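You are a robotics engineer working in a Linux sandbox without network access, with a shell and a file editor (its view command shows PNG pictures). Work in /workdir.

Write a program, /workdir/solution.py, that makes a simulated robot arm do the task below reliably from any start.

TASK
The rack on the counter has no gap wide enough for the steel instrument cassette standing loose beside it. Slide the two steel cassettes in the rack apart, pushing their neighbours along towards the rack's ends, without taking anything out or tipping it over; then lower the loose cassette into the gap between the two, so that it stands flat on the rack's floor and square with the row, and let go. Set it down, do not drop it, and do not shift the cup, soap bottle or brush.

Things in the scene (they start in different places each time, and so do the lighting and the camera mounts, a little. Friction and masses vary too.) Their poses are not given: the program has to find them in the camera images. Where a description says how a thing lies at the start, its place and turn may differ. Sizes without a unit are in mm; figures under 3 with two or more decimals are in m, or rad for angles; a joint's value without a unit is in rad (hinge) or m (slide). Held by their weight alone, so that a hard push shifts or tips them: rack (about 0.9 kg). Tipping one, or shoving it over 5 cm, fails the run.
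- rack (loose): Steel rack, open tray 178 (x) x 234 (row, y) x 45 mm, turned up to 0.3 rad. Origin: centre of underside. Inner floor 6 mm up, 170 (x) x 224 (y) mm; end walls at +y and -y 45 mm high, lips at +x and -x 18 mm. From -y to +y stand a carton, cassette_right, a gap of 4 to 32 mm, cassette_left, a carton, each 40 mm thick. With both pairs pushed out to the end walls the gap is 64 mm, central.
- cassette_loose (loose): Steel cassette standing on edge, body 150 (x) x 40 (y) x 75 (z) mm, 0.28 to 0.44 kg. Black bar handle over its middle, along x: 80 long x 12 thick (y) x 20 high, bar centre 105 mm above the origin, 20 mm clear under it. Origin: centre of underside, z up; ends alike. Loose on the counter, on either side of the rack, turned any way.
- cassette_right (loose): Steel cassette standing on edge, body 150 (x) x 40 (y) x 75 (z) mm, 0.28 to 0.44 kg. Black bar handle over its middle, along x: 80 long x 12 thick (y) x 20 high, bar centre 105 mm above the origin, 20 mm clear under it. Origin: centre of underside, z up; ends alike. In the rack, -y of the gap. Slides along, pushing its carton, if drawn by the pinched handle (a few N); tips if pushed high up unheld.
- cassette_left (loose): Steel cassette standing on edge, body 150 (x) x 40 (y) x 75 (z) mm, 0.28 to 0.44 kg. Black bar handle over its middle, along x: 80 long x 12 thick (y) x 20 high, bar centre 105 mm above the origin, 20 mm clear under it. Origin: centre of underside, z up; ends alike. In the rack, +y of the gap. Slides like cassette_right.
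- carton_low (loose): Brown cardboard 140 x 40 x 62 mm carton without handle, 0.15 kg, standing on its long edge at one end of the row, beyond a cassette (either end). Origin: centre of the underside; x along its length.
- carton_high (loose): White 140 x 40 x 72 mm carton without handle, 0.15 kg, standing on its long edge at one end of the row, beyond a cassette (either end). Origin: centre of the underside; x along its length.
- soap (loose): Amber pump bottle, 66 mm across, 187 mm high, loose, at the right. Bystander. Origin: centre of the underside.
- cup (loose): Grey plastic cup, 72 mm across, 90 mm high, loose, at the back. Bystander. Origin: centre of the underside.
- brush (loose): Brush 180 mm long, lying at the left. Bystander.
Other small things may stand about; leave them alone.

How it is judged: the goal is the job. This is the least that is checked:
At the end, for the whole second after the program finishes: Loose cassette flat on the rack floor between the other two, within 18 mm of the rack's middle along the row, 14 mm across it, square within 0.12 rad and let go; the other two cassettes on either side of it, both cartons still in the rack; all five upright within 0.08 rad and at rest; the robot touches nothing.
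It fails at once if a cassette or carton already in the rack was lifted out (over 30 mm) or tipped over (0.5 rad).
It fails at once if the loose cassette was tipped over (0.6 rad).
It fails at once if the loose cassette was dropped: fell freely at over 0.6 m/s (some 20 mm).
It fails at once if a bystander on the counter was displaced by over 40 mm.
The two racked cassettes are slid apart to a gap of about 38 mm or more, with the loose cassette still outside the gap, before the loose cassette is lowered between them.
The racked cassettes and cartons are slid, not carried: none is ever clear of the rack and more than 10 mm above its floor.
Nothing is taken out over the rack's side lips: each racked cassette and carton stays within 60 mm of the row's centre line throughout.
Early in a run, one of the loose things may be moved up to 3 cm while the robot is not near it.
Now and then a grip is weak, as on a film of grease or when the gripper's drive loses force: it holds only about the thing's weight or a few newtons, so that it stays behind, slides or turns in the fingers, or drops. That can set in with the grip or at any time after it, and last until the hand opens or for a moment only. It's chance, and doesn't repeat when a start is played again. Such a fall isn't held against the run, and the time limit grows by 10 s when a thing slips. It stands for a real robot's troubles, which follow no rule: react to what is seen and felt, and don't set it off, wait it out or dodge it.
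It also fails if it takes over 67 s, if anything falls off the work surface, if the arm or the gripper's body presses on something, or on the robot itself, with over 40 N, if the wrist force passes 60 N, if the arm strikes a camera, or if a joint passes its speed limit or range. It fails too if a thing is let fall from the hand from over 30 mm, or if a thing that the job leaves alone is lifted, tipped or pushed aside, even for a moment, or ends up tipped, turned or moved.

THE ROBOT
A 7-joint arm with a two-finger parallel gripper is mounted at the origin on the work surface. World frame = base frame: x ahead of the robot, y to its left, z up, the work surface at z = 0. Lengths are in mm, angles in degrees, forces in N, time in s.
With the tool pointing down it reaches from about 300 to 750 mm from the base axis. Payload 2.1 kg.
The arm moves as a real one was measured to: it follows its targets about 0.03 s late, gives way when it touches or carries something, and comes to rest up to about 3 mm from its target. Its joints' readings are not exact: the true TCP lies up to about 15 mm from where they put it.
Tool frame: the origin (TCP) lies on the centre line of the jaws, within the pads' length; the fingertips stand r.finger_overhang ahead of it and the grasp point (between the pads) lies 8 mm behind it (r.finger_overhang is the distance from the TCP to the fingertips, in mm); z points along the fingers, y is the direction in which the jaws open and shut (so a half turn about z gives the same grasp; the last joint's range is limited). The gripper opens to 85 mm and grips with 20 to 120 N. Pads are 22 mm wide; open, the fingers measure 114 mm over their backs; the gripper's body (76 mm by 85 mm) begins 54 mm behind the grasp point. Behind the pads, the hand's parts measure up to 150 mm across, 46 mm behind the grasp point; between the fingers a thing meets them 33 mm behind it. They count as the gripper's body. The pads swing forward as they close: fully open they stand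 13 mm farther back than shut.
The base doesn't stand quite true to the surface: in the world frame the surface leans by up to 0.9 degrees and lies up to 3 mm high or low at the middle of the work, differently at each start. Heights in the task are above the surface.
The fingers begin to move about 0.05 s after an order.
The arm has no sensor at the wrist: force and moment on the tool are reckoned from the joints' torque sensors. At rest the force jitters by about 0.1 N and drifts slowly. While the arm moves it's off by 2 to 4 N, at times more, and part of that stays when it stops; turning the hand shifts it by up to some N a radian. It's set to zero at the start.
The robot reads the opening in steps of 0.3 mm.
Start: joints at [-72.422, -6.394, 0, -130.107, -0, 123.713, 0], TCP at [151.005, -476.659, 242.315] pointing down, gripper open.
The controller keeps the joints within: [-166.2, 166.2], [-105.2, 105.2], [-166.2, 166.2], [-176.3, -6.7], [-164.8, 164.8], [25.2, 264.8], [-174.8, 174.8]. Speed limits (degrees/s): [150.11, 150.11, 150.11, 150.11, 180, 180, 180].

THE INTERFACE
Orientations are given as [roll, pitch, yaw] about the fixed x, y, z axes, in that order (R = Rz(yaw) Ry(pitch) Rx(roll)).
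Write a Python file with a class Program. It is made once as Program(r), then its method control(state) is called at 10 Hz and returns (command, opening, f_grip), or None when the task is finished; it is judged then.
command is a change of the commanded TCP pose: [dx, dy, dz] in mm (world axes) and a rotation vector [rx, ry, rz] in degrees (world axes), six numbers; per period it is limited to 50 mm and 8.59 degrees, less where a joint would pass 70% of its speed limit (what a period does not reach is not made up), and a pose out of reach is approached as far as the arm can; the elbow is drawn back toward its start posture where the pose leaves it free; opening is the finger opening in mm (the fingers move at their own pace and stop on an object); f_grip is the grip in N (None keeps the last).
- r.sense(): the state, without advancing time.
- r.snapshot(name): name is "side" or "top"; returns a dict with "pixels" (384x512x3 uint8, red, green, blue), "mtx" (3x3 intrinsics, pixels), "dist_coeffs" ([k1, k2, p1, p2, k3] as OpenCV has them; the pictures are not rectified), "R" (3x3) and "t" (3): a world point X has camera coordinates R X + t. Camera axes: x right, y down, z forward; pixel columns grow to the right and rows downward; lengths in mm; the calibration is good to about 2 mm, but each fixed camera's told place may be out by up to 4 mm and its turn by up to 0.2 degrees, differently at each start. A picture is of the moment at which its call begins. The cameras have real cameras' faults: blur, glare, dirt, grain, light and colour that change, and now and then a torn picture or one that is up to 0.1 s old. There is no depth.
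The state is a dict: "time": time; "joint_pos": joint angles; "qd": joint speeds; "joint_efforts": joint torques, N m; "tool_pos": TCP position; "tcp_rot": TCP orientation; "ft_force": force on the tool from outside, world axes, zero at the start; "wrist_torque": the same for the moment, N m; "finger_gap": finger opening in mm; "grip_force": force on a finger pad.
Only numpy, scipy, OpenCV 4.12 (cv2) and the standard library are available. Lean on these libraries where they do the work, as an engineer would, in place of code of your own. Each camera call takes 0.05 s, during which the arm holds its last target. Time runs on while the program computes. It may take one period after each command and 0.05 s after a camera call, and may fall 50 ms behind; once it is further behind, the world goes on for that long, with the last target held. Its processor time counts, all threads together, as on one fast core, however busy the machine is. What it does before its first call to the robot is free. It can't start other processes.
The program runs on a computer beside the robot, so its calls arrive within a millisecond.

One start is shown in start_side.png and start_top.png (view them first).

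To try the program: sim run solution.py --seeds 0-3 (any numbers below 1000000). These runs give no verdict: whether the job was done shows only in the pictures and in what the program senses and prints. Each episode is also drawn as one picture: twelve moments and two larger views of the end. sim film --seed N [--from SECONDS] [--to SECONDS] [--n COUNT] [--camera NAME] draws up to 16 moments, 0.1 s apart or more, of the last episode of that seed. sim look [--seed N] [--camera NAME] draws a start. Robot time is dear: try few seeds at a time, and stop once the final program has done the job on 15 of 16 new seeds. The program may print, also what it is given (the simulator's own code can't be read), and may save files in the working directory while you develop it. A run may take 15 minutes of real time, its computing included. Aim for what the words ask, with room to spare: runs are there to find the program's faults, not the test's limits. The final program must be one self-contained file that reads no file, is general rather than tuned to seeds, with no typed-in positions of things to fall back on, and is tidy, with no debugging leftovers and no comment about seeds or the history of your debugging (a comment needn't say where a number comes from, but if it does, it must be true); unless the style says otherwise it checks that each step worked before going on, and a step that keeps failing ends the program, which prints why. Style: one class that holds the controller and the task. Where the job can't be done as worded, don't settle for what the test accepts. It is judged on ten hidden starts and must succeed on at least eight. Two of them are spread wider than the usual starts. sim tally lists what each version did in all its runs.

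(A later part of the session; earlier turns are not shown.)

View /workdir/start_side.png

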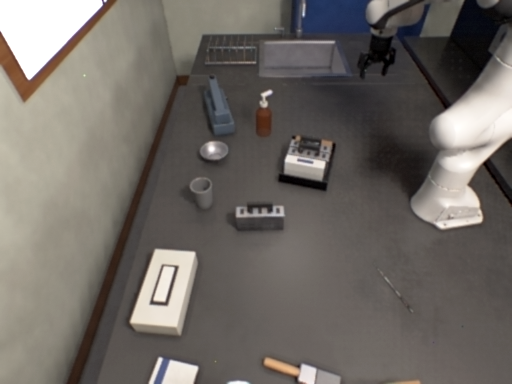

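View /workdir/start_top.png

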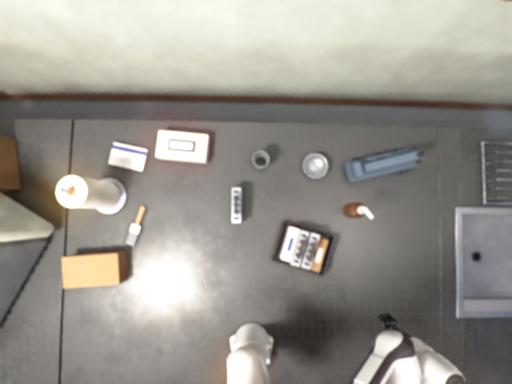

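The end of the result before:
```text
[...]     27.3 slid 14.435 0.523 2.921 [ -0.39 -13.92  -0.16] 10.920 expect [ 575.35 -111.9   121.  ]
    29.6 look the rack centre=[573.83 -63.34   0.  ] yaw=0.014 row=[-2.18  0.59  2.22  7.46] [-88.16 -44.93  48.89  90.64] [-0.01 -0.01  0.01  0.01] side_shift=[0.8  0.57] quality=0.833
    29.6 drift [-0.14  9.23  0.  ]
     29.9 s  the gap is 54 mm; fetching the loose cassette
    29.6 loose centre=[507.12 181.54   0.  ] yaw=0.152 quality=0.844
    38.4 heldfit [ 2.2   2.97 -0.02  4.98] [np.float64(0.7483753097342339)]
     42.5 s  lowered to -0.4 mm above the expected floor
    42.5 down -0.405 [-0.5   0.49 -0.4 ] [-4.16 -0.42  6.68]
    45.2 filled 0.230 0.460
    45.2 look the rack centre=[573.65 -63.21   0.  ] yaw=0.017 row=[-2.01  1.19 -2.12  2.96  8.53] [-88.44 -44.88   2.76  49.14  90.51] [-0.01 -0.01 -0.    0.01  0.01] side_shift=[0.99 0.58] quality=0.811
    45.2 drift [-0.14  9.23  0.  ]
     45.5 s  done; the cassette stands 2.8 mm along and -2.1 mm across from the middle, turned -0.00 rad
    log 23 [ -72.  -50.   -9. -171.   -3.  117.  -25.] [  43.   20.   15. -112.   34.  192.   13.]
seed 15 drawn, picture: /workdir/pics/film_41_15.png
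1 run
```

```bash
cd /workdir; python3 - <<'E'
def rep(s,a,b):
    assert s.count(a)==1,a
    return s.replace(a,b)
s=open('part1.py').read()
s=rep(s,'''    kinds = rack.kinds[:2] + [STEEL_LOOSE] + rack.kinds[2:]
    row = np.insert(rack.row, 2, (0, rack.row[1:3, 1].mean(), 0), axis=0)
    filled = refine_rack(views, kinds, np.r_[frame, row.ravel()])
    empty = SimpleNamespace(**{**vars(filled), "kinds": rack.kinds, "row": np.delete(filled.row, 2, axis=0)})
''','''    right, left = rack.kinds[:2], rack.kinds[-2:]
    row = np.vstack([rack.row[:2], (0, rack.row[[1, -2], 1].mean(), 0), rack.row[-2:]])
    filled = refine_rack(views, right + [STEEL_LOOSE] + left, np.r_[frame, row.ravel()])
    empty = SimpleNamespace(centre=filled.centre, yaw=filled.yaw, kinds=right + left,
                            row=np.delete(filled.row, 2, axis=0))
''')
open('part1.py','w').write(s)
E
cat > mk.py <<'E'
import ast
s=open('part1.py').read()+open('part2.py').read()
drop=set()
for n in ast.walk(ast.parse(s)):
    if isinstance(n,ast.Expr) and isinstance(n.value,ast.Call) and getattr(n.value.func,'id','')=='DEBUG': drop|=set(range(n.lineno,n.end_lineno+1))
open('solution.py','w').write(''.join(l for i,l in enumerate(s.splitlines(1),1) if i not in drop))
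E
python3 mk.py; python3 -m pyflakes solution.py; awk 'length>115{print FILENAME": "FNR}' solution.py; sed -n '/-- the task/,$p' solution.py
```

```text
solution.py: 784
# ---------------------------------------------------------------------------- the task

PERIOD = 0.1
ZERO, LEVEL = np.zeros(3), 1 - UP
SPEED, SPIN = 420.0, 1.7       # peak speeds of free moves, mm/s and rad/s
TRAVEL_HEIGHT = 235.0          # TCP height at which the fingers clear the soap bottle
HOVER = 22.0                   # fingertips above a handle before touching it
TOUCH_FORCE = 5.0
SLIDE_FORCE, CARRY_FORCE = 60.0, 90.0
SLIDE_DEPTH, CARRY_DEPTH = 24.0, 30.0      # fingertips below the handle's top
CARRY_HEIGHT = HANDLE_TOP + 28  # the carried cassette above the rack's floor
WIDE_GAP, LEAST_GAP = 52.0, 48.0           # wanted, and accepted after two rounds of sliding
GOOD_FIT = 0.4                 # share of a picture's detail that a fitted model must explain
LAST_CORRECTION = 51.0         # s; seating the cassette again would overrun the time after this
TRIES = 3


def pointing_down(yaw):
    return Rotation.from_euler("xz", [np.pi, yaw])


def half_turns(angle):
    """The angle brought within a quarter turn of zero by half turns."""
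    return (angle + np.pi / 2) % np.pi - np.pi / 2


def handle_in(rack, across, along):
    """The top of the handle of a cassette that stands at that place in the rack."""
    return rack.centre + turn(rack.yaw) @ (across, along, FLOOR + HANDLE_TOP)


def gap_of(rack):
    return rack.row[-2, 1] - rack.row[1, 1] - 40


class Program:
    """Controller and task. Each step is a generator that yields one command per period."""

    def __init__(self, r):
        self.robot = r
        self.state = None
        self.opening, self.force = 85.0, 20.0
        self.ordered_rise = 0.0        # sum of all vertical commands; runs ahead of the measured height
        self.sightings = []            # of the hand: (where the joints put it, camera's error, line of sight)
        self.touches = []              # of handles: (where the cameras put it, how much higher the joints do)
        self.slid = {}                 # row index: where along the row the hand left that cassette
        self.drift = ZERO              # the hand's remaining error, as the slid cassettes show it
        self.views = None              # pictures of the last look
        self.steps = self.task()

    def control(self, state):
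        self.state = state
        try:
            return next(self.steps, None)
        except RuntimeError as reason:
            self.report(f"stopped: {reason}")
            return None

    def report(self, text):
        print(f"{self.state['time']:5.1f} s  {text}")

    # ------------------------------------------------------------------ motion

    @property
    def position(self):
        return np.array(self.state["tool_pos"], float)

    @property
    def rotation(self):
        return Rotation.from_euler("xyz", self.state["tcp_rot"], degrees=True)

    @property
    def lift_force(self):
        return self.state["ft_force"][2]

    def spin_to(self, rotation):
        return (rotation * self.rotation.inv()).as_rotvec()

    def command(self, shift=ZERO, spin=ZERO):
        self.ordered_rise += shift[2]
        return np.r_[shift, np.degrees(spin)], self.opening, self.force

    def wait(self, periods):
        for _ in range(periods):
            yield self.command()

    def glide(self, shift, spin=ZERO, speed=SPEED, haste=1, bulge=ZERO, stop=None):
        """Move by shift and spin with a smooth start and end, off the straight line by bulge
        at the middle. Returns True if stop() cut it short."""
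        length, angle = np.linalg.norm(shift), np.linalg.norm(spin)
        seconds = max(np.pi / 2 * max(length / speed, angle / SPIN), np.sqrt(length / (250 * haste)))
        done = (1 - np.cos(np.linspace(0, np.pi, int(seconds / PERIOD) + 2))) / 2
        for share, aside in zip(np.diff(done), np.diff(4 * done * (1 - done))):
            if stop and stop():
                return True
            yield self.command(share * shift + aside * bulge, share * spin)
        return False

    def move(self, position, rotation, within, arc=False):
        """Move through free space to a pose, as the joints measure it, and check the arrival.
        An arc keeps the hand's distance from the base on the way."""
        for _ in range(4):
            ends = np.array([self.position, position]) * LEVEL
            middle = ends.mean(0)
            bulge = middle * (np.linalg.norm(ends, axis=1).mean() / np.linalg.norm(middle) - 1)
            yield from self.glide(position - self.position, self.spin_to(rotation), bulge=arc * bulge)
            yield from self.wait(1 if within > 3 else 2)
            miss = max(np.linalg.norm(position - self.position), 100 * np.linalg.norm(self.spin_to(rotation)))
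            if miss < within:
                return
        if miss > within + 3:
            raise RuntimeError(f"the arm does not reach {position.round()}")

    def rise(self, height):
        if self.position[2] < height - 15:
            yield from self.glide((height - self.position[2]) * UP)
            yield from self.wait(1)

    def creep(self, distance, speed, limit=TOUCH_FORCE, stop=None, free=None):
        """Go down by at most distance. Returns True if stop() cut it short or something kept
        pushing back with more than limit; free is the force reading out of contact."""
        free = self.lift_force if free is None else free
        count = int(np.ceil(distance / (speed * PERIOD)))
        for step in [distance / max(count, 1)] * count + [0]:
            yield self.command(-step * UP)
            if self.lift_force - free > limit:
                yield self.command()
                if self.lift_force - free > 0.7 * limit:
                    return True
            if stop and stop():
                return True
        return False

    def set_fingers(self, opening, force=20.0):
        """Order an opening and wait until the fingers have stopped."""
        self.opening, self.force = opening, force
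        yield from self.wait(2)
        yield from self.fingers_still()

    def fingers_still(self):
        for _ in range(15):
            before = self.state["finger_gap"]
            if abs(before - self.opening) < 1:
                return
            yield self.command()
            if abs(self.state["finger_gap"] - before) < 0.5:
                return

    def lost(self):
        """Whether the shut fingers have something other than a handle between them, or nothing."""
        return abs(self.state["finger_gap"] - HANDLE_THICK) > 3.5

    def slipping(self):
        return self.lost() or self.state["grip_force"] < 0.6 * self.force

    # ------------------------------------------------------------------ looking

    def picture(self, camera):
        view = make_view([self.robot.snapshot(camera) for _ in range(3)])
        self.state = self.robot.sense()
        return view

    def look(self, find, what):
        """Take both cameras' pictures until find(views) gives a good fit."""
        for _ in range(TRIES):
            self.views = [self.picture("top"), self.picture("side")]
            found = find(self.views)
            if found.quality > GOOD_FIT:
                return found
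            yield from self.wait(3)
        raise RuntimeError(f"cannot make out {what} in the pictures")

    def stand_back(self, near):
        """Draw the hand back towards the base, where it hides nothing from either camera."""
        yield from self.rise(170)
        bearing = np.arctan2(near[1], near[0])
        yield from self.move(turn(bearing) @ (290, 0, TRAVEL_HEIGHT), pointing_down(0), within=30)

    # ------------------------------------------------------------------ from camera to arm

    def show_hand(self, background, near):
        """Hold the tilted hand over bare counter and note where the top camera sees it."""
        for spot in islice(clear_spots(background, near, TRAVEL_HEIGHT), TRIES + 1):
            bearing = np.arctan2(spot[1], spot[0])
            sight = (spot - background.eye) @ turn(bearing)
            tilt = np.radians(39) - np.arctan2(-sight[0], -sight[2])
            yield from self.move(spot, Rotation.from_euler("xyz", [np.pi, -tilt, bearing]), 20, arc=True)
            yield from self.wait(1)
            top = self.picture("top")
            error, quality = find_hand(top, background, self.position, self.rotation.as_matrix())
            if quality > GOOD_FIT and np.linalg.norm(error) < 32:
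                self.sightings.append((self.position, error, self.position - top.eye))
                return
        raise RuntimeError("cannot make out the hand in the top camera's picture")

    def calibrate(self):
        """Show the hand to the top camera near the rack and near the loose cassette."""
        views = [self.picture("top"), self.picture("side")]
        row = search_row(views[0])
        loose = search_loose(views, row.middle, row.yaw)[0][:2]
        for near in sorted((row.middle, loose), key=lambda point: point[1]):
            yield from self.show_hand(views[0], near)
        return row.middle

    def height_offset(self, point):
        nearest = min(self.touches, key=lambda touch: np.linalg.norm(touch[0] - point), default=(None, 0.0))
        return nearest[1]

    def above(self, point, clearance):
        """TCP position that puts the shut fingertips that far above a point seen by the cameras.

        The horizontal error is regressed on the sightings as a fixed part (the camera's, some
        3 mm) and a part that turns with the arm's bearing (the joints', some 7 mm)."""
        def parts(at):
            return np.c_[3 * np.eye(2), 7 * turn(np.arctan2(at[1], at[0]))[:2, :2]]

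        known = np.vstack([parts(at) for at, _, _ in self.sightings])
        errors = np.concatenate([(error - sight / sight[2] * self.height_offset(at))[:2]
                                 for at, error, sight in self.sightings])
        error = parts(point) @ known.T @ np.linalg.solve(known @ known.T + np.eye(len(known)), errors)
        height = self.height_offset(point) + clearance + self.robot.finger_overhang
        return point + (*-error, height) - self.drift

    def learn_drift(self, rack):
        """Correct the hand's aim by how far the slid cassettes stand from where it left them."""
        miss = sum(rack.row[index, 1] - along for index, along in self.slid.items())
        self.drift = self.drift + np.clip(0.6 * miss, -8, 8) * turn(rack.yaw)[:, 1]
        self.slid = {}

    # ------------------------------------------------------------------ handles

    def touch_handle(self, top, yaw, outline):
        """Feel the height of a handle's top with shut fingers. Returns False if the thing
        within outline has moved since the last look or the handle is not where it was seen."""
        self.opening, self.force = 5.0, 20.0
        yield from self.move(self.above(top, HOVER), pointing_down(yaw), within=2.5)
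        if has_moved(self.views[1], self.picture("side"), outline):
            self.report("things have moved since the last look")
            return False
        if not (yield from self.creep(2 * HOVER, 22)):
            return False
        self.touches.insert(0, (top, self.position[2] - top[2] - self.robot.finger_overhang))
        yield from self.glide(10 * UP)
        return True

    def pinch(self, top, yaw, opening, depth, force):
        """Lower the open fingers over a handle and shut them; if a finger lands on a handle,
        try a little to either side. Returns whether they hold it."""
        self.opening = opening
        for aside in (0, -8, 8):
            yield from self.move(self.above(top, 9) + aside * turn(yaw)[:, 1], pointing_down(yaw), 1.5)
            yield from self.fingers_still()
            blocked = yield from self.creep(self.position[2] - self.above(top, -depth)[2], 45, 8)
            short = self.position[2] - self.above(top, -depth)[2]
            if not blocked or short < 6:
                yield from self.set_fingers(0, force)
                return not self.lost()
            self.report("a finger landed on something")
            yield from self.glide((depth + 9 - short) * UP)
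            yield from self.wait(1)
        return False

    def regrip(self, force, sink=0.0):
        """Open the fingers around a standing cassette's handle, go down by sink and shut them again."""
        yield from self.set_fingers(28)
        yield from self.creep(sink, 45, 8) if sink > 0 else self.glide(-sink * UP)
        yield from self.set_fingers(0, force)

    def let_go(self, opening):
        """Open the fingers and draw them straight up, clear of the handles."""
        yield from self.set_fingers(opening)
        yield from self.glide((CARRY_DEPTH + 12) * UP, speed=150)
        yield from self.wait(1)

    # ------------------------------------------------------------------ opening the gap

    def slide(self, rack, index, opening):
        """Draw one racked cassette by its handle until its carton is almost at the end wall."""
        across, along, skew = rack.row[index]
        if (yield from self.pinch(handle_in(rack, across, along), rack.yaw + skew, opening,
                                  SLIDE_DEPTH, SLIDE_FORCE)):
            side = 1 if rack.kinds[index] == STEEL_LEFT else -1
            outward = side * turn(rack.yaw)[:, 1]
            start, free = self.position, np.array(self.state["ft_force"])
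            distance = END_STOP - 1 - side * along
            regrips = 0
            for _ in range(30):
                to_go = distance - (self.position - start) @ outward
                push = (free - self.state["ft_force"]) @ outward
                if to_go < 0.7 or push > 12 or self.lost() or regrips == TRIES:
                    break
                if self.slipping():
                    self.report("the grip weakened while sliding; gripping afresh")
                    regrips += 1
                    yield from self.regrip(SLIDE_FORCE)
                else:
                    yield self.command(outward * np.clip(0.4 * to_go, 0.6, 3.0))
            if to_go < 2:
                self.slid[index] = along + side * (distance - to_go)
        yield from self.let_go(opening)

    def widen(self, rack):
        """Slide outwards each racked cassette that is not yet near its end stop."""
        slack = 5 if gap_of(rack) > 40 else 3
        short = [index for index, side in ((1, -1), (2, 1)) if side * rack.row[index, 1] < END_STOP - slack]
        top = handle_in(rack, *rack.row[short[0], :2])
        outline = moved(patch((0, 0, 60), (150, 200), RACK), turn(rack.yaw), rack.centre)[0]
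        if not (yield from self.touch_handle(top, rack.yaw, outline)):
            return
        # The inner finger goes down midway between the two handles.
        opening = np.clip(gap_of(rack) + 40 - FINGER_THICK, 30, 48)
        for index in short:
            yield from self.slide(rack, index, opening)

    # ------------------------------------------------------------------ the loose cassette

    def put_down(self, height, free):
        """Bring a slipping cassette down from that height at once, before it can fall far."""
        leeway = CARRY_DEPTH + 5       # it may hang lower by as much as the fingers reach over the handle
        if height > leeway + 10:
            yield from self.glide((leeway - height) * UP, speed=400, haste=2.2, stop=self.lost)
            height = leeway
        if not self.lost():
            yield from self.creep(height + 4, 35, 8, self.lost, free)

    def carry(self, rack, hover):
        """Lift the pinched cassette and bring it to hover over the gap. If the grip weakens where
        it can stand, it is put down there and gripped afresh. Returns whether it arrived in the hand."""
        def must_put_down():
            over_rack = abs((self.position - hover) @ turn(rack.yaw))[:2] < (180, 210)
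            return self.lost() or (self.slipping() and not over_rack.all())

        for _ in range(TRIES + 1):
            rest, free = self.ordered_rise, self.lift_force
            yield from self.glide((hover[2] - self.position[2]) * UP, speed=230, stop=self.slipping)
            if not self.slipping() and not (yield from self.glide(
                    (hover - self.position) * LEVEL, self.spin_to(pointing_down(rack.yaw)), 330, stop=must_put_down)):
                yield from self.wait(2)
                return not self.lost()
            self.report(f"the grip weakened {self.ordered_rise - rest:.0f} mm up; putting the cassette down")
            yield from self.put_down(self.ordered_rise - rest, free - 3)
            if self.lost():
                return False
            yield from self.regrip(CARRY_FORCE, self.ordered_rise - rest)
        return False

    def lower(self, aim, slowly):
        """Line up over aim and go down, the last stretch slowly, until the cassette rests on
        something. Returns the height above aim at which it does."""
        yield from self.glide((aim - self.position) * LEVEL)
        stopped = yield from self.creep(self.position[2] - aim[2] - slowly, 60, 7, self.lost)
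        if not stopped:
            yield from self.creep(self.position[2] - aim[2] + 12, 20, stop=self.lost)
        height = self.position[2] - aim[2]
        self.report(f"lowered to {height:.1f} mm above the expected floor")
        return height

    def set_in_gap(self, rack):
        """Carry the pinched cassette over the gap, line it up by eye and lower it to the floor."""
        goal = handle_in(rack, 0, rack.row[[1, -2], 1].mean())
        seat = self.above(goal, -CARRY_DEPTH)
        if not (yield from self.carry(rack, seat + CARRY_HEIGHT * UP)):
            return
        side = self.picture("side")
        grip = goal + self.position - seat
        slip, sag, pitch, quality = find_held(side, rack, grip, rack.yaw)
        if quality < GOOD_FIT / 2:
            slip, sag, pitch = 0.0, 15.0, 0.0
        lengthwise, along_row, _ = turn(rack.yaw).T
        aim = seat - (slip - 100 * pitch) * lengthwise
        slowly = 16 + max(sag, 0) + 75 * abs(pitch)
        height = yield from self.lower(aim, slowly)

        # Stopping high means that a neighbour or a lip is in the way, so feel for a way past it.
        # If there is none, the handle has slid down in the fingers and this is the floor.
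        for direction, suspect in ((along_row, CARRY_DEPTH), (lengthwise, 7)):
            blocked_at = height
            for aside in (-8, 8, 0) if height > suspect else ():
                if self.lost() or (self.slipping() and height < CARRY_DEPTH):
                    return
                yield from self.glide(8 * UP)
                yield from self.wait(1)
                height = yield from self.lower(aim + aside * direction, slowly)
                if height < blocked_at - 6:
                    aim = aim + aside * direction
                    break
        if height > CARRY_DEPTH and not self.lost():
            raise RuntimeError("the cassette does not go down into the gap")

    def insert(self, rack, cassette, opening):
        """Pick the cassette up where it stands and set it down in the gap."""
        top = cassette.centre + HANDLE_TOP * UP
        yaw = rack.yaw + half_turns(cassette.yaw - rack.yaw)
        outline = place(BODIES[STEEL_LOOSE], *cassette.centre[:2], cassette.yaw)[0]
        if (yield from self.touch_handle(top, yaw, outline)):
            if (yield from self.pinch(top, yaw, opening, CARRY_DEPTH, CARRY_FORCE)):
                yield from self.set_in_gap(rack)
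                if self.lost():
                    self.report("the cassette slipped out of the hand")
            yield from self.let_go(36)

    # ------------------------------------------------------------------ the job

    def task(self):
        """Look, do what the rack's state calls for, and look again until the job is seen done."""
        near = yield from self.calibrate()
        rack = None
        tries = Counter()

        def attempt(step):
            tries[step] += 1
            if tries[step] > TRIES + 1:
                raise RuntimeError(f"could not {step}")

        def survey(views):
            return (tries["insert the cassette"] and find_filled_rack(views, rack)) or find_rack(views)

        while True:
            yield from self.stand_back(near)
            rack = yield from self.look(survey, "the rack")
            near = rack.centre
            self.learn_drift(rack)
            if STEEL_LOOSE in rack.kinds:
                across, along, skew = rack.row[2]
                where = f"{along:.1f} mm along and {across:.1f} mm across from the middle, turned {skew:.2f} rad"
                if abs(across) < 9 and abs(along) < 14 and abs(skew) < 0.08:
                    self.report(f"done; the cassette stands {where}")
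                    return
                if self.state["time"] > LAST_CORRECTION:
                    raise RuntimeError(f"no time to centre the cassette, which stands {where}")
                attempt("centre the cassette in the gap")
                yield from self.insert(rack, SimpleNamespace(
                    centre=handle_in(rack, across, along) - HANDLE_TOP * UP, yaw=rack.yaw + skew), 32)
            elif gap_of(rack) < (WIDE_GAP if tries["open the gap"] < 2 else LEAST_GAP):
                self.report(f"the gap is {gap_of(rack):.0f} mm; widening it")
                attempt("open the gap")
                yield from self.widen(rack)
            else:
                self.report(f"the gap is {gap_of(rack):.0f} mm; fetching the loose cassette")
                attempt("insert the cassette")
                loose = find_loose(self.views, rack)
                if loose.quality > GOOD_FIT:
                    yield from self.insert(rack, loose, 50)
```

```bash
cd /workdir; python3 - <<'E'
def rep(s,a,b):
    assert s.count(a)==1,a
    return s.replace(a,b)
s=open('part2.py').read()
s=rep(s,'''            if not self.slipping() and not (yield from self.glide(
                    (hover - self.position) * LEVEL, self.spin_to(pointing_down(rack.yaw)), 330, stop=must_put_down)):
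                yield from self.wait(2)
                return not self.lost()
''','''            if not self.slipping():
                shift, spin = (hover - self.position) * LEVEL, self.spin_to(pointing_down(rack.yaw))
                if not (yield from self.glide(shift, spin, speed=330, stop=must_put_down)):
                    yield from self.wait(2)
                    return not self.lost()
''')
s=rep(s,'def lower(self, aim, slowly)','def lower(self, aim, yaw, slowly)')
s=rep(s,'self.glide((aim - self.position) * LEVEL)','self.glide((aim - self.position) * LEVEL, self.spin_to(pointing_down(yaw)))')
s=rep(s,'self.lower(aim, slowly)','self.lower(aim, rack.yaw, slowly)')
s=rep(s,'direction, slowly)','direction, rack.yaw, slowly)')
s=rep(s,'''        self.touches.insert(0, (top''','''        self.touches = [touch for touch in self.touches if np.linalg.norm(touch[0] - top) > 110]
        self.touches.append((top''')
s=rep(s,'''        yield from self.creep(sink, 45, 8) if sink > 0 else self.glide(-sink * UP)
''','''        if sink > 0:
            yield from self.creep(sink, 45, 8)
        else:
            yield from self.glide(-sink * UP)
''')
s=rep(s,'''                if self.lost():
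                    self.report("the cassette slipped''','''                if self.lost():
                    self.report("the cassette slipped''')
s=rep(s,'''    def look(self, find, what):
        """Take both cameras' pictures until find(views) gives a good fit."""''','''    def look(self, find):
        """Take both cameras' pictures until find(views) gives a well-fitting rack."""''')
s=rep(s,'f"cannot make out {what} in the pictures"','"cannot make out the rack in the pictures"')
s=rep(s,'DEBUG("look", what,','DEBUG("look", "rack",')
s=rep(s,'self.look(survey, "the rack")','self.look(survey)')
s=rep(s,'''            return (tries["insert the cassette"] and find_filled_rack(views, rack)) or find_rack(views)''','''            filled = find_filled_rack(views, rack) if tries["insert the cassette"] else None
            return filled or find_rack(views)''')
i=s.index('SPEED, SPIN =');j=s.index('TRIES = 3')
s=s[:i]+'''SPEED, SPIN = 420.0, 1.7               # peak speeds of free moves, mm/s and rad/s
TRAVEL_HEIGHT = 235.0                  # TCP height at which the fingers clear the soap bottle
HOVER = 22.0                           # fingertips above a handle before touching it
TOUCH_FORCE = 5.0
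SLIDE_FORCE, CARRY_FORCE = 60.0, 90.0  # grips
SLIDE_DEPTH, CARRY_DEPTH = 24.0, 30.0  # fingertips below the handle's top
CARRY_HEIGHT = HANDLE_TOP + 28         # the carried cassette above the rack's floor
WIDE_GAP, LEAST_GAP = 52.0, 48.0       # wanted, and accepted after two rounds of sliding
GOOD_FIT = 0.4                         # share of a picture's detail that a model must explain
LAST_CORRECTION = 51.0                 # s; later, seating the cassette again would overrun the time
'''+s[j:]
open('part2.py','w').write(s)
E
python3 mk.py; grep -c DEBUG solution.py; sim run solution.py --seeds 100-107 | grep -v printed
```

```text
0
seed 100: ran (36.89 s, 2.14 s of it while the program computed)
  peaks (forces smoothed over 0.04 s; joint_speed as a share of its limit): {'wrist_N': 11.74, 'joint_speed': 0.73}
      6.1 s  the gap is 14 mm; widening it
     19.9 s  the gap is 58 mm; fetching the loose cassette
     32.7 s  lowered to 0.6 mm above the expected floor
     35.4 s  done; the cassette stands 2.6 mm along and -1.0 mm across from the middle, turned -0.01 rad
seed 101: ran (36.18 s, 1.93 s of it while the program computed)
  peaks (forces smoothed over 0.04 s; joint_speed as a share of its limit): {'wrist_N': 5.55, 'joint_speed': 0.54}
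      5.8 s  the gap is 19 mm; widening it
     19.0 s  the gap is 52 mm; fetching the loose cassette
     31.7 s  lowered to 0.3 mm above the expected floor
     34.7 s  done; the cassette stands -0.6 mm along and -2.2 mm across from the middle, turned 0.01 rad
seed 102: ran (49.63 s, 2.73 s of it while the program computed)
  peaks (forces smoothed over 0.04 s; joint_speed as a share of its limit): {'wrist_N': 8.18, 'joint_speed': 0.8}
      6.0 s  the gap is 29 mm; widening it
     18.6 s  the gap is 50 mm; widening it
     27.2 s  the gap is 50 mm; fetching the loose cassette
     33.6 s  the grip weakened 3 mm up; putting the cassette down
     39.1 s  lowered to 83.6 mm above the expected floor
     42.3 s  lowered to 9.6 mm above the expected floor
     43.4 s  lowered to 10.0 mm above the expected floor
     44.8 s  lowered to 8.8 mm above the expected floor
     45.8 s  lowered to 9.2 mm above the expected floor
     48.2 s  done; the cassette stands -2.2 mm along and -1.6 mm across from the middle, turned 0.00 rad
seed 103: ran (36.24 s, 2.19 s of it while the program computed)
  peaks (forces smoothed over 0.04 s; joint_speed as a share of its limit): {'wrist_N': 8.52, 'joint_speed': 0.56}
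      5.8 s  the gap is 16 mm; widening it
     19.3 s  the gap is 57 mm; fetching the loose cassette
     31.9 s  lowered to -1.3 mm above the expected floor
     34.7 s  done; the cassette stands 1.2 mm along and -1.6 mm across from the middle, turned -0.01 rad
seed 104: ran (37.71 s, 2.16 s of it while the program computed)
  peaks (forces smoothed over 0.04 s; joint_speed as a share of its limit): {'wrist_N': 6.97, 'joint_speed': 0.57}
      5.7 s  the gap is 21 mm; widening it
     20.1 s  the gap is 56 mm; fetching the loose cassette
     32.9 s  lowered to 0.7 mm above the expected floor
     36.2 s  done; the cassette stands 1.0 mm along and -4.0 mm across from the middle, turned 0.01 rad
seed 105: ran (36.46 s, 2.21 s of it while the program computed)
  peaks (forces smoothed over 0.04 s; joint_speed as a share of its limit): {'wrist_N': 6.62, 'joint_speed': 0.63}
      5.8 s  the gap is 16 mm; widening it
     11.2 s  the grip weakened while sliding; gripping afresh
     19.4 s  the gap is 57 mm; fetching the loose cassette
     32.0 s  lowered to 0.1 mm above the expected floor
     35.0 s  done; the cassette stands 2.9 mm along and -0.2 mm across from the middle, turned -0.00 rad
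seed 106: ran (37.61 s, 1.96 s of it while the program computed)
  peaks (forces smoothed over 0.04 s; joint_speed as a share of its limit): {'wrist_N': 6.51, 'joint_speed': 0.56}
      6.6 s  the gap is 14 mm; widening it
     19.8 s  the gap is 59 mm; fetching the loose cassette
     25.7 s  the grip weakened 4 mm up; putting the cassette down
     33.4 s  lowered to -0.1 mm above the expected floor
     36.1 s  done; the cassette stands 0.0 mm along and -3.3 mm across from the middle, turned -0.02 rad
seed 107: ran (37.28 s, 1.93 s of it while the program computed)
  peaks (forces smoothed over 0.04 s; joint_speed as a share of its limit): {'wrist_N': 6.35, 'joint_speed': 0.64}
      5.3 s  the gap is 25 mm; widening it
     18.9 s  the gap is 57 mm; fetching the loose cassette
     25.1 s  the grip weakened 3 mm up; putting the cassette down
     32.7 s  lowered to -0.5 mm above the expected floor
     35.8 s  done; the cassette stands 1.9 mm along and -3.8 mm across from the middle, turned -0.00 rad
seed 100 drawn, picture: /workdir/pics/film_49_100.png
seed 101 drawn, picture: /workdir/pics/film_49_101.png
seed 102 drawn, picture: /workdir/pics/film_49_102.png
seed 103 drawn, picture: /workdir/pics/film_49_103.png
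seed 104 drawn, picture: /workdir/pics/film_49_104.png
seed 105 drawn, picture: /workdir/pics/film_49_105.png
seed 106 drawn, picture: /workdir/pics/film_49_106.png
seed 107 drawn, picture: /workdir/pics/film_49_107.png
8 run
```

```bash
cd /workdir; cp pics/film_49_102.png f.png; cat part1.py part2.py dbg.py > dev.py; sim run dev.py --seeds 102; cat > t6.py <<'E'
from vl import *
import os
n=len(os.listdir('logs'))-1;L=load(n);T=[]
for e in ev(L,'look')[:3]:
    r=e[1][2]
    T.append(np.hstack([show(v,rack_shape(r,v.eye),r.side_shift*i,r.centre+(0,0,50),48,6,ed) for i,v in enumerate(e[2]['views']) for ed in((1,) if i==0 else (0,1))]))
cv2.imwrite('v.png',np.vstack(T))
E
python3 t6.py
```

View /workdir/v.png

View /workdir/f.png

```text
seed 102: ran (46.59 s, 2.79 s of it while the program computed)
  peaks (forces smoothed over 0.04 s; joint_speed as a share of its limit): {'wrist_N': 16.77, 'joint_speed': 0.8}
  printed:
    2.7 hand [-6.62  5.74  0.  ] 0.668 [ 430.5 -115.5  235. ]
    4.6 hand [-4.83 -5.15  0.  ] 0.582 [360.5 262.5 235. ]
    5.7 look rack centre=[493.87 221.87   0.  ] yaw=-0.117 row=[-1.65  1.73  4.15  0.32] [-87.58 -43.74  25.18  70.26] [-0.  0.  0.  0.] side_shift=[ 0.53 -2.33] quality=0.847
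    5.7 drift [0. 0. 0.]
    5.7 seen [490.49 178.23 121.  ] [500.93 246.39 121.  ]
      6.0 s  the gap is 29 mm; widening it
    8.0 moved 0.975 0.975
    9.0 touch [7.27 0.67 6.07] [-2.87 -0.13  8.17]
    10.6 pinch False [ -1.41   0.21 -24.06] [0.2  0.42 0.92]
    11.1 held 10.920 62.515 [0.34 0.83 1.28]
    11.5 slid 7.262 0.183 0.797 [-0.31 -7.09 -0.11] 10.920 expect [489.67 171.2  121.  ]
    14.5 pinch False [ -1.08  -0.04 -25.04] [1.28 1.62 0.87]
    15.0 held 10.920 60.928 [ 1.33 -0.99  0.41]
    16.0 slid 25.823 0.275 2.696 [ 2.36 25.45  0.54] 10.920 expect [503.91 271.76 121.  ]
    18.3 look rack centre=[495.09 229.31   0.  ] yaw=-0.115 row=[-1.7   2.48  3.74 -0.14] [-89.16 -47.59  42.24  85.22] [0. 0. 0. 0.] side_shift=[ 0.55 -2.2 ] quality=0.838
    18.3 drift [-0.36 -3.13  0.  ]
    18.3 seen [492.11 181.75 121.  ] [503.64 270.85 121.  ]
     18.6 s  the gap is 50 mm; widening it
    20.6 moved 0.912 0.912
    22.1 touch [7.4  4.67 7.77] [-1.02  0.27  6.41]
    23.9 pinch False [ -0.49  -0.39 -25.11] [0.84 0.27 0.04]
    24.4 held 10.920 63.313 [-0.24 -1.39  1.13]
    24.9 slid 8.756 0.037 3.876 [0.36 8.73 0.19] 10.920 expect [504.64 279.51 121.  ]
    27.1 look rack centre=[495.57 239.     0.  ] yaw=-0.117 row=[-1.56  2.72  3.88 -0.14] [-89.68 -48.24  41.48  85.5 ] [ 0.    0.   -0.    0.01] side_shift=[ 0.5  -2.24] quality=0.837
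    27.1 drift [-1.02 -8.78  0.  ]
    27.1 seen [492.66 190.78 121.  ] [504.25 279.75 121.  ]
     27.4 s  the gap is 50 mm; fetching the loose cassette
    27.1 loose centre=[542.31 -52.89   0.  ] yaw=0.241 quality=0.798
    29.6 moved 0.992 0.992
    31.2 touch [8.42 5.2  4.69] [-2.97 -1.16  8.67]
    33.2 pinch False [ -0.9   -0.15 -31.48] [ 0.88 -0.79 -0.53]
    33.7 held 10.640 90.916 [-0.26 -1.08 -0.19]
    36.5 heldfit [-1.52 10.61  0.01  5.1 ] [np.float64(0.6800796168037947)]
    36.5 hover 10.640 [ 0.16 -0.11 -3.74]
     38.4 s  lowered to 73.5 mm above the expected floor
    38.4 down 73.476 [ 0.69 -0.47 73.48] [-4.95 -2.46 16.76]
     39.1 s  lowered to 73.2 mm above the expected floor
    39.1 down 73.231 [ 0.73 -0.19 73.23] [-1.96 -0.64  8.76]
     42.2 s  lowered to -0.9 mm above the expected floor
    42.2 down -0.873 [-0.83 -3.9  -0.87] [-1.32 -5.81  0.14]
    44.7 filled 0.192 0.352
    44.7 look rack centre=[496.06 239.72   0.  ] yaw=-0.115 row=[-2.1   2.64 -0.27  3.99 -0.09] [-87.04 -45.02   2.46  44.93  88.64] [-0.01 -0.    0.   -0.   -0.  ] side_shift=[ 0.63 -2.18] quality=0.798
    44.7 drift [-1.02 -8.78  0.  ]
    44.7 seen [493.51 194.7  121.  ] [496.07 242.2  121.  ] [505.19 283.89 121.  ]
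     45.0 s  done; the cassette stands 2.5 mm along and -0.3 mm across from the middle, turned 0.00 rad
    log 24 [ -72.  -54.  -20. -172.   -7.  115.  -30.] [  39.   18.   32. -117.   42.  186.   36.]
seed 102 drawn, picture: /workdir/pics/film_50_102.png
1 run
```

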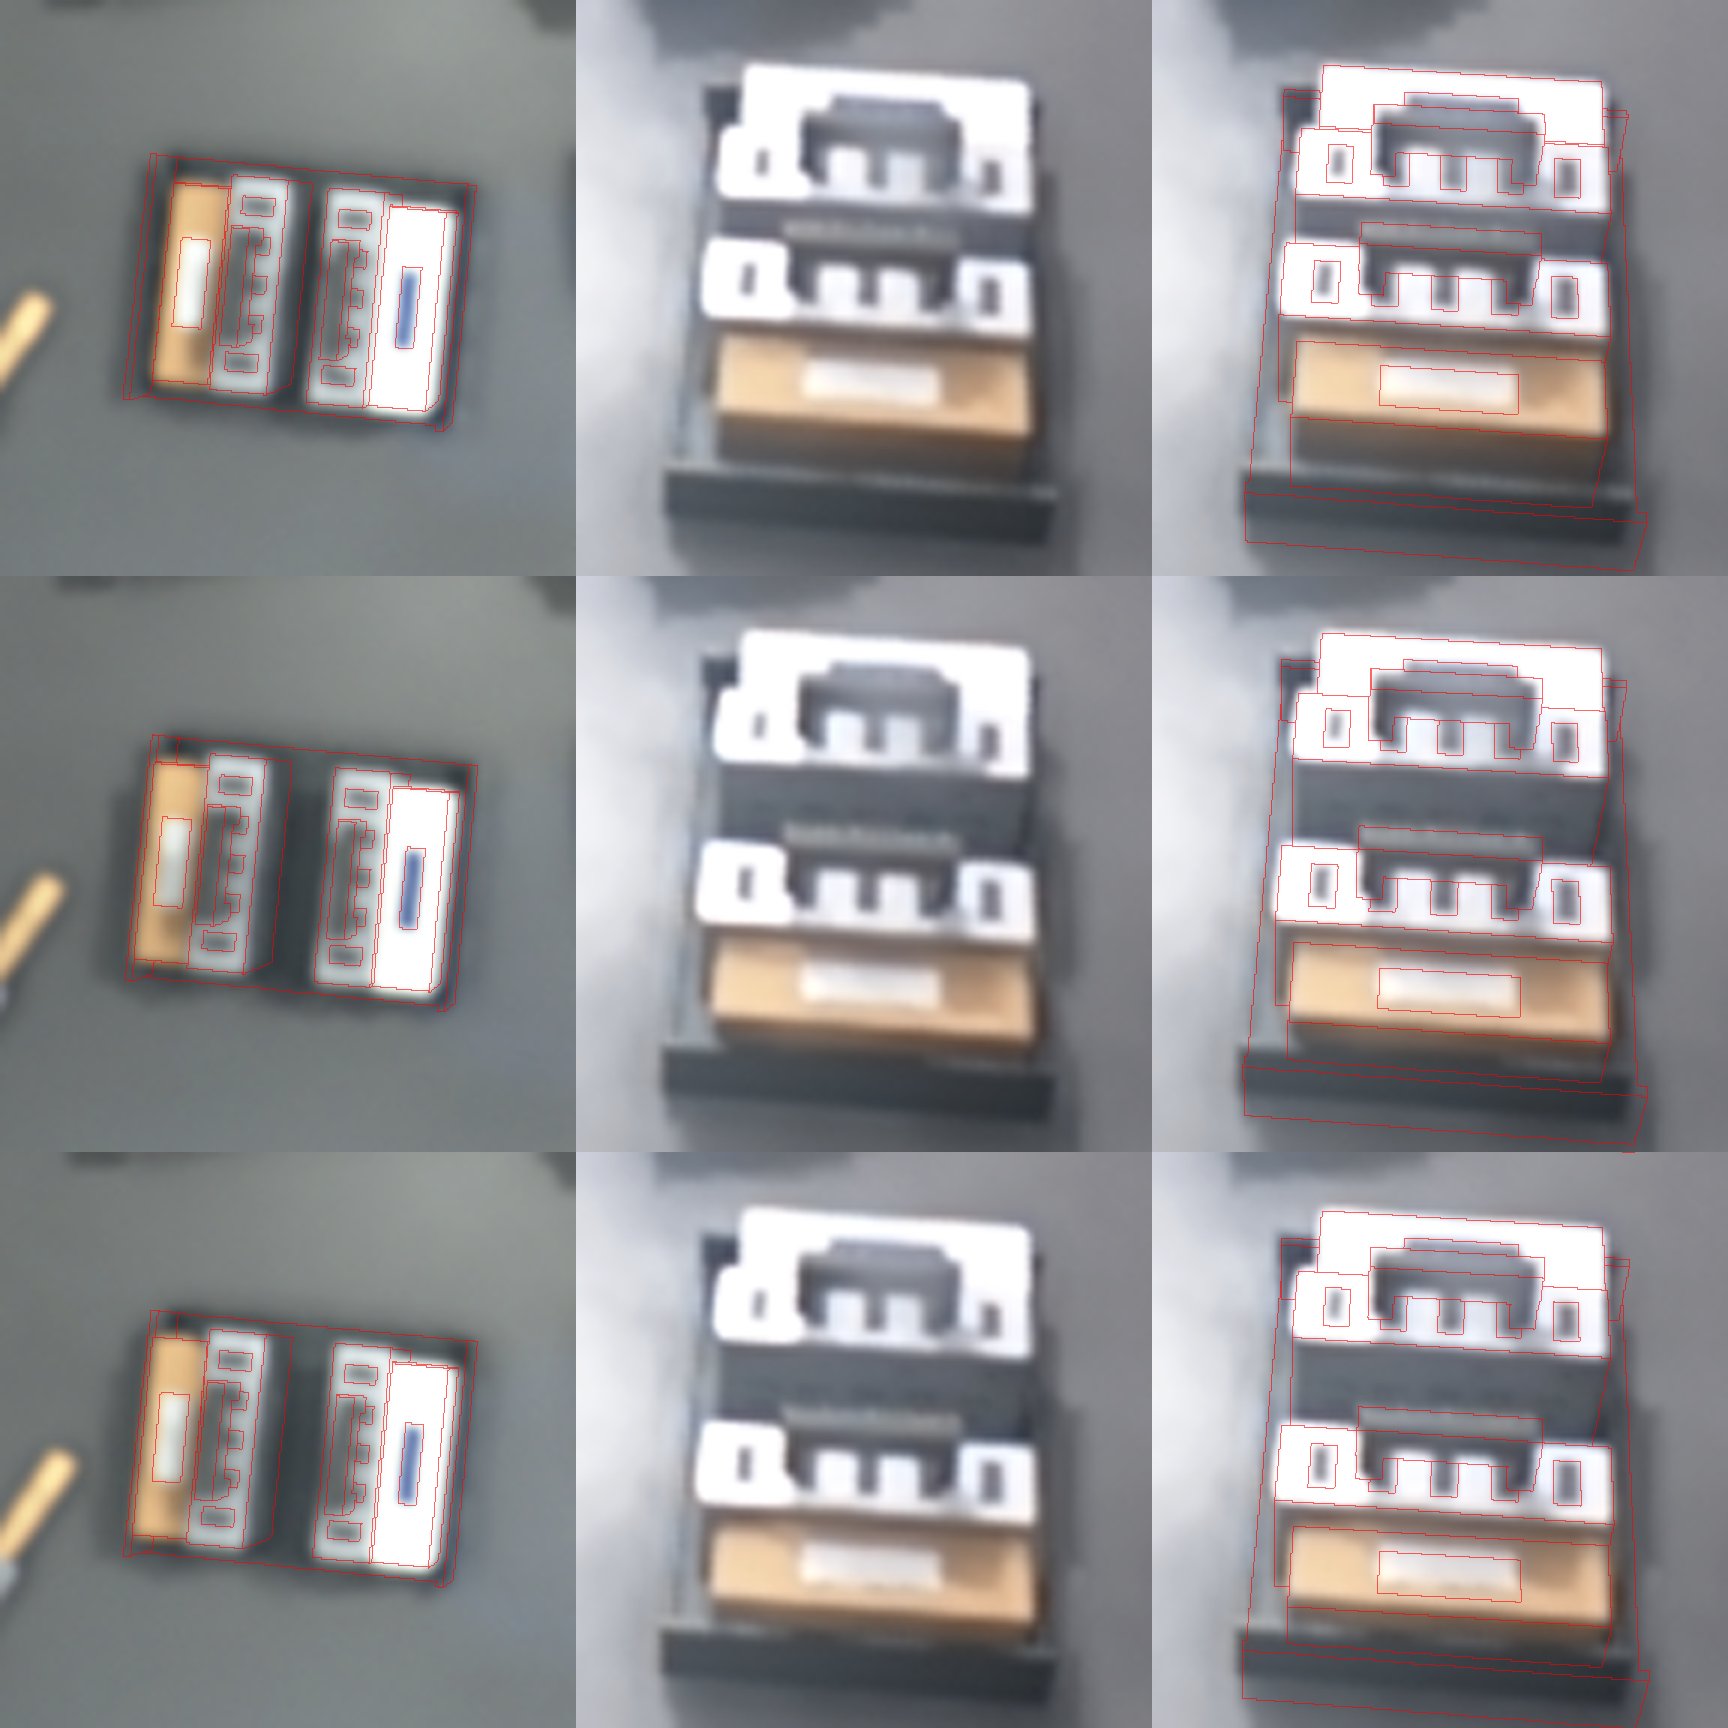

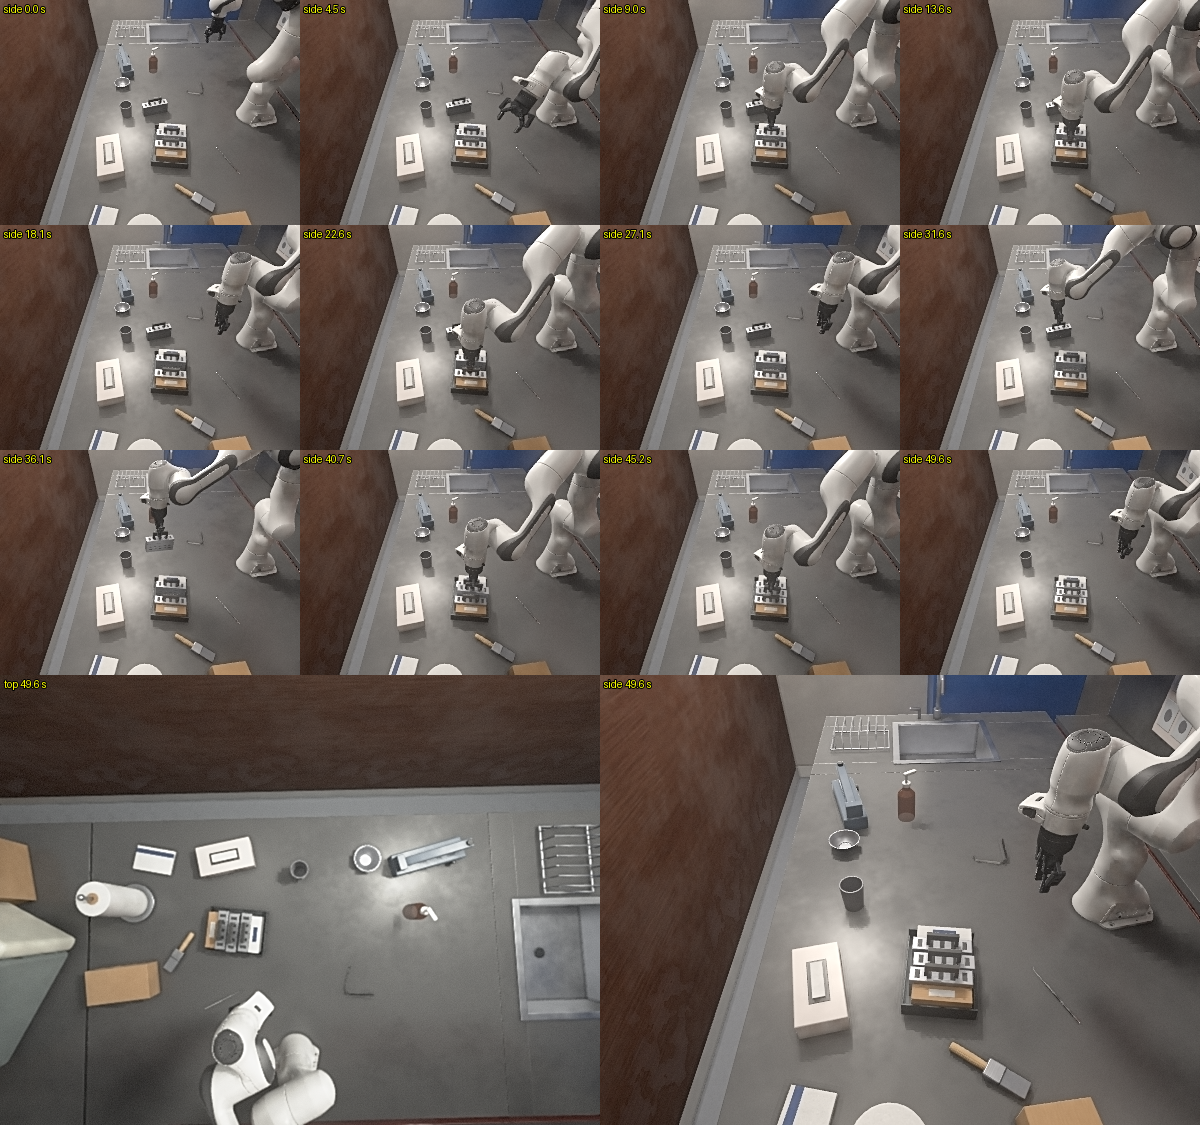

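```bash
cd /workdir; cat > t7.py <<'E'
import os; os.environ['OPENBLAS_NUM_THREADS']='1'
import pickle,glob,sys,time
src=open('part1.py').read()
m=sys.argv[1]
if 'a' in m:
    src=src.replace('box(centre, size, RACK, RACK_WALL, RACK)) for','box(centre, size, *((24,RACK_WALL,26) if size[0]>100 else (25,26,26)))) for')
if 'b' in m:
    src=src.replace('best_trial(views, model, trials, 10)','best_trial(views, model, trials, 10)').replace('0.8 * cv2.blur(image, (11, 11))','0.9 * cv2.blur(image, (5, 5))').replace('mean / 0.2','mean / 0.1')
if 'g' in m:
    src=src.replace('axis=0).astype(np.float32),','axis=0).astype(np.float32)**.6*255**.4,')
exec(src);DEBUG=lambda *a,**k:0
np.set_printoptions(precision=1,suppress=True,linewidth=200)
out=[]
for n in [0,1]+list(range(7,19))+[23,24]:
    L=pickle.load(open('logs/%03d.pkl'%n,'rb'))
    R=[find_rack(e[2]['views']) for e in [e for e in L['ev'] if e[1][0]=='look'][:2]]
    print('%2d %6.1f %5.1f %5.1f %5.1f q%.2f |'%(n,R[0].centre[1],R[1].centre[1]-R[0].centre[1],R[1].row[0,1],R[1].row[3,1],R[1].quality))
E
for m in 0 a ab ag; do python3 t7.py $m > a_$m & done; wait; paste a_0 a_a a_ab a_ag
```

```text
 0 -167.2  -1.9 -91.3  91.1 q0.87 |	 0 -169.5  -1.3 -89.7  92.3 q0.87 |	 0 -169.5  -1.5 -89.9  92.5 q0.80 |	 0 -169.5  -1.3 -89.7  92.3 q0.87 |
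 1  203.6   1.1 -90.4  90.9 q0.79 |	 1  202.3   1.6 -89.8  91.2 q0.79 |	 1  202.9   0.7 -89.1  91.6 q0.65 |	 1  202.3   1.6 -89.8  91.2 q0.79 |
 7 -230.4   3.6 -90.3  87.0 q0.88 |	 7 -233.6   6.4 -89.9  87.9 q0.88 |	 7 -233.4   5.5 -89.2  87.8 q0.79 |	 7 -233.6   6.4 -89.9  87.9 q0.88 |
 8  196.4   4.2 -84.2  92.7 q0.86 |	 8  195.1   6.9 -85.2  91.4 q0.87 |	 8  194.7   5.8 -83.7  92.4 q0.75 |	 8  195.1   6.9 -85.2  91.4 q0.87 |
 9  173.9   2.4 -88.6  91.9 q0.84 |	 9  175.1   0.8 -88.1  92.4 q0.84 |	 9  175.4   0.6 -88.6  92.0 q0.76 |	 9  175.1   0.8 -88.1  92.4 q0.84 |
10 -192.7   4.4 -91.3  88.0 q0.89 |	10 -192.8   2.3 -89.1  89.6 q0.90 |	10 -192.0   2.1 -89.2  89.5 q0.82 |	10 -192.8   2.3 -89.1  89.6 q0.90 |
11 -167.9   2.9 -90.2  90.5 q0.84 |	11 -169.9   4.6 -89.9  90.2 q0.85 |	11 -167.7   2.0 -89.3  90.3 q0.74 |	11 -169.9   4.6 -89.9  90.2 q0.85 |
12   94.3   0.4 -90.4  92.7 q0.90 |	12   94.0   0.5 -90.1  92.8 q0.89 |	12   93.8   0.6 -89.8  92.6 q0.82 |	12   94.0   0.5 -90.1  92.8 q0.89 |
13   37.5   1.3 -91.6  92.8 q0.75 |	13   35.5   4.6 -93.0  91.5 q0.75 |	13   21.1  18.3 -92.7  92.1 q0.63 |	13   35.5   4.6 -93.0  91.5 q0.75 |
14  132.6   1.8 -88.9  90.8 q0.81 |	14  132.4   2.1 -89.2  90.6 q0.81 |	14  135.1  -2.0 -88.2  91.9 q0.68 |	14  132.4   2.1 -89.2  90.6 q0.81 |
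15  161.0  -1.4 -91.0  92.9 q0.84 |	15  159.9  -1.1 -90.7  93.4 q0.85 |	15  160.6  -1.5 -90.1  92.8 q0.75 |	15  159.9  -1.1 -90.7  93.4 q0.85 |
16  -79.7   1.0 -91.7  93.1 q0.79 |	16  -80.6   1.7 -91.1  92.6 q0.79 |	16  -80.0   0.5 -92.1  92.6 q0.65 |	16  -80.6   1.7 -91.1  92.6 q0.79 |
17 -191.1   0.8 -93.1  89.4 q0.79 |	17 -192.7   1.7 -93.0  89.8 q0.79 |	17 -194.4   2.8 -92.9  90.0 q0.65 |	17 -192.7   1.7 -93.0  89.8 q0.79 |
18 -210.0   2.8 -89.4  88.0 q0.87 |	18 -212.9   5.1 -88.7  88.6 q0.87 |	18 -212.9   4.7 -88.2  89.2 q0.77 |	18 -212.9   5.1 -88.7  88.6 q0.87 |
23  -71.6  10.2 -79.3  89.0 q0.85 |	23  -65.6   5.7 -80.8  87.4 q0.85 |	23  -68.6   4.9 -76.9  90.5 q0.80 |	23  -65.6   5.7 -80.8  87.4 q0.85 |
24  221.9   7.4 -89.2  85.2 q0.84 |	24  221.6   7.6 -89.2  85.2 q0.84 |	24  221.9   7.3 -89.3  84.6 q0.72 |	24  221.6   7.6 -89.2  85.2 q0.84 |
```

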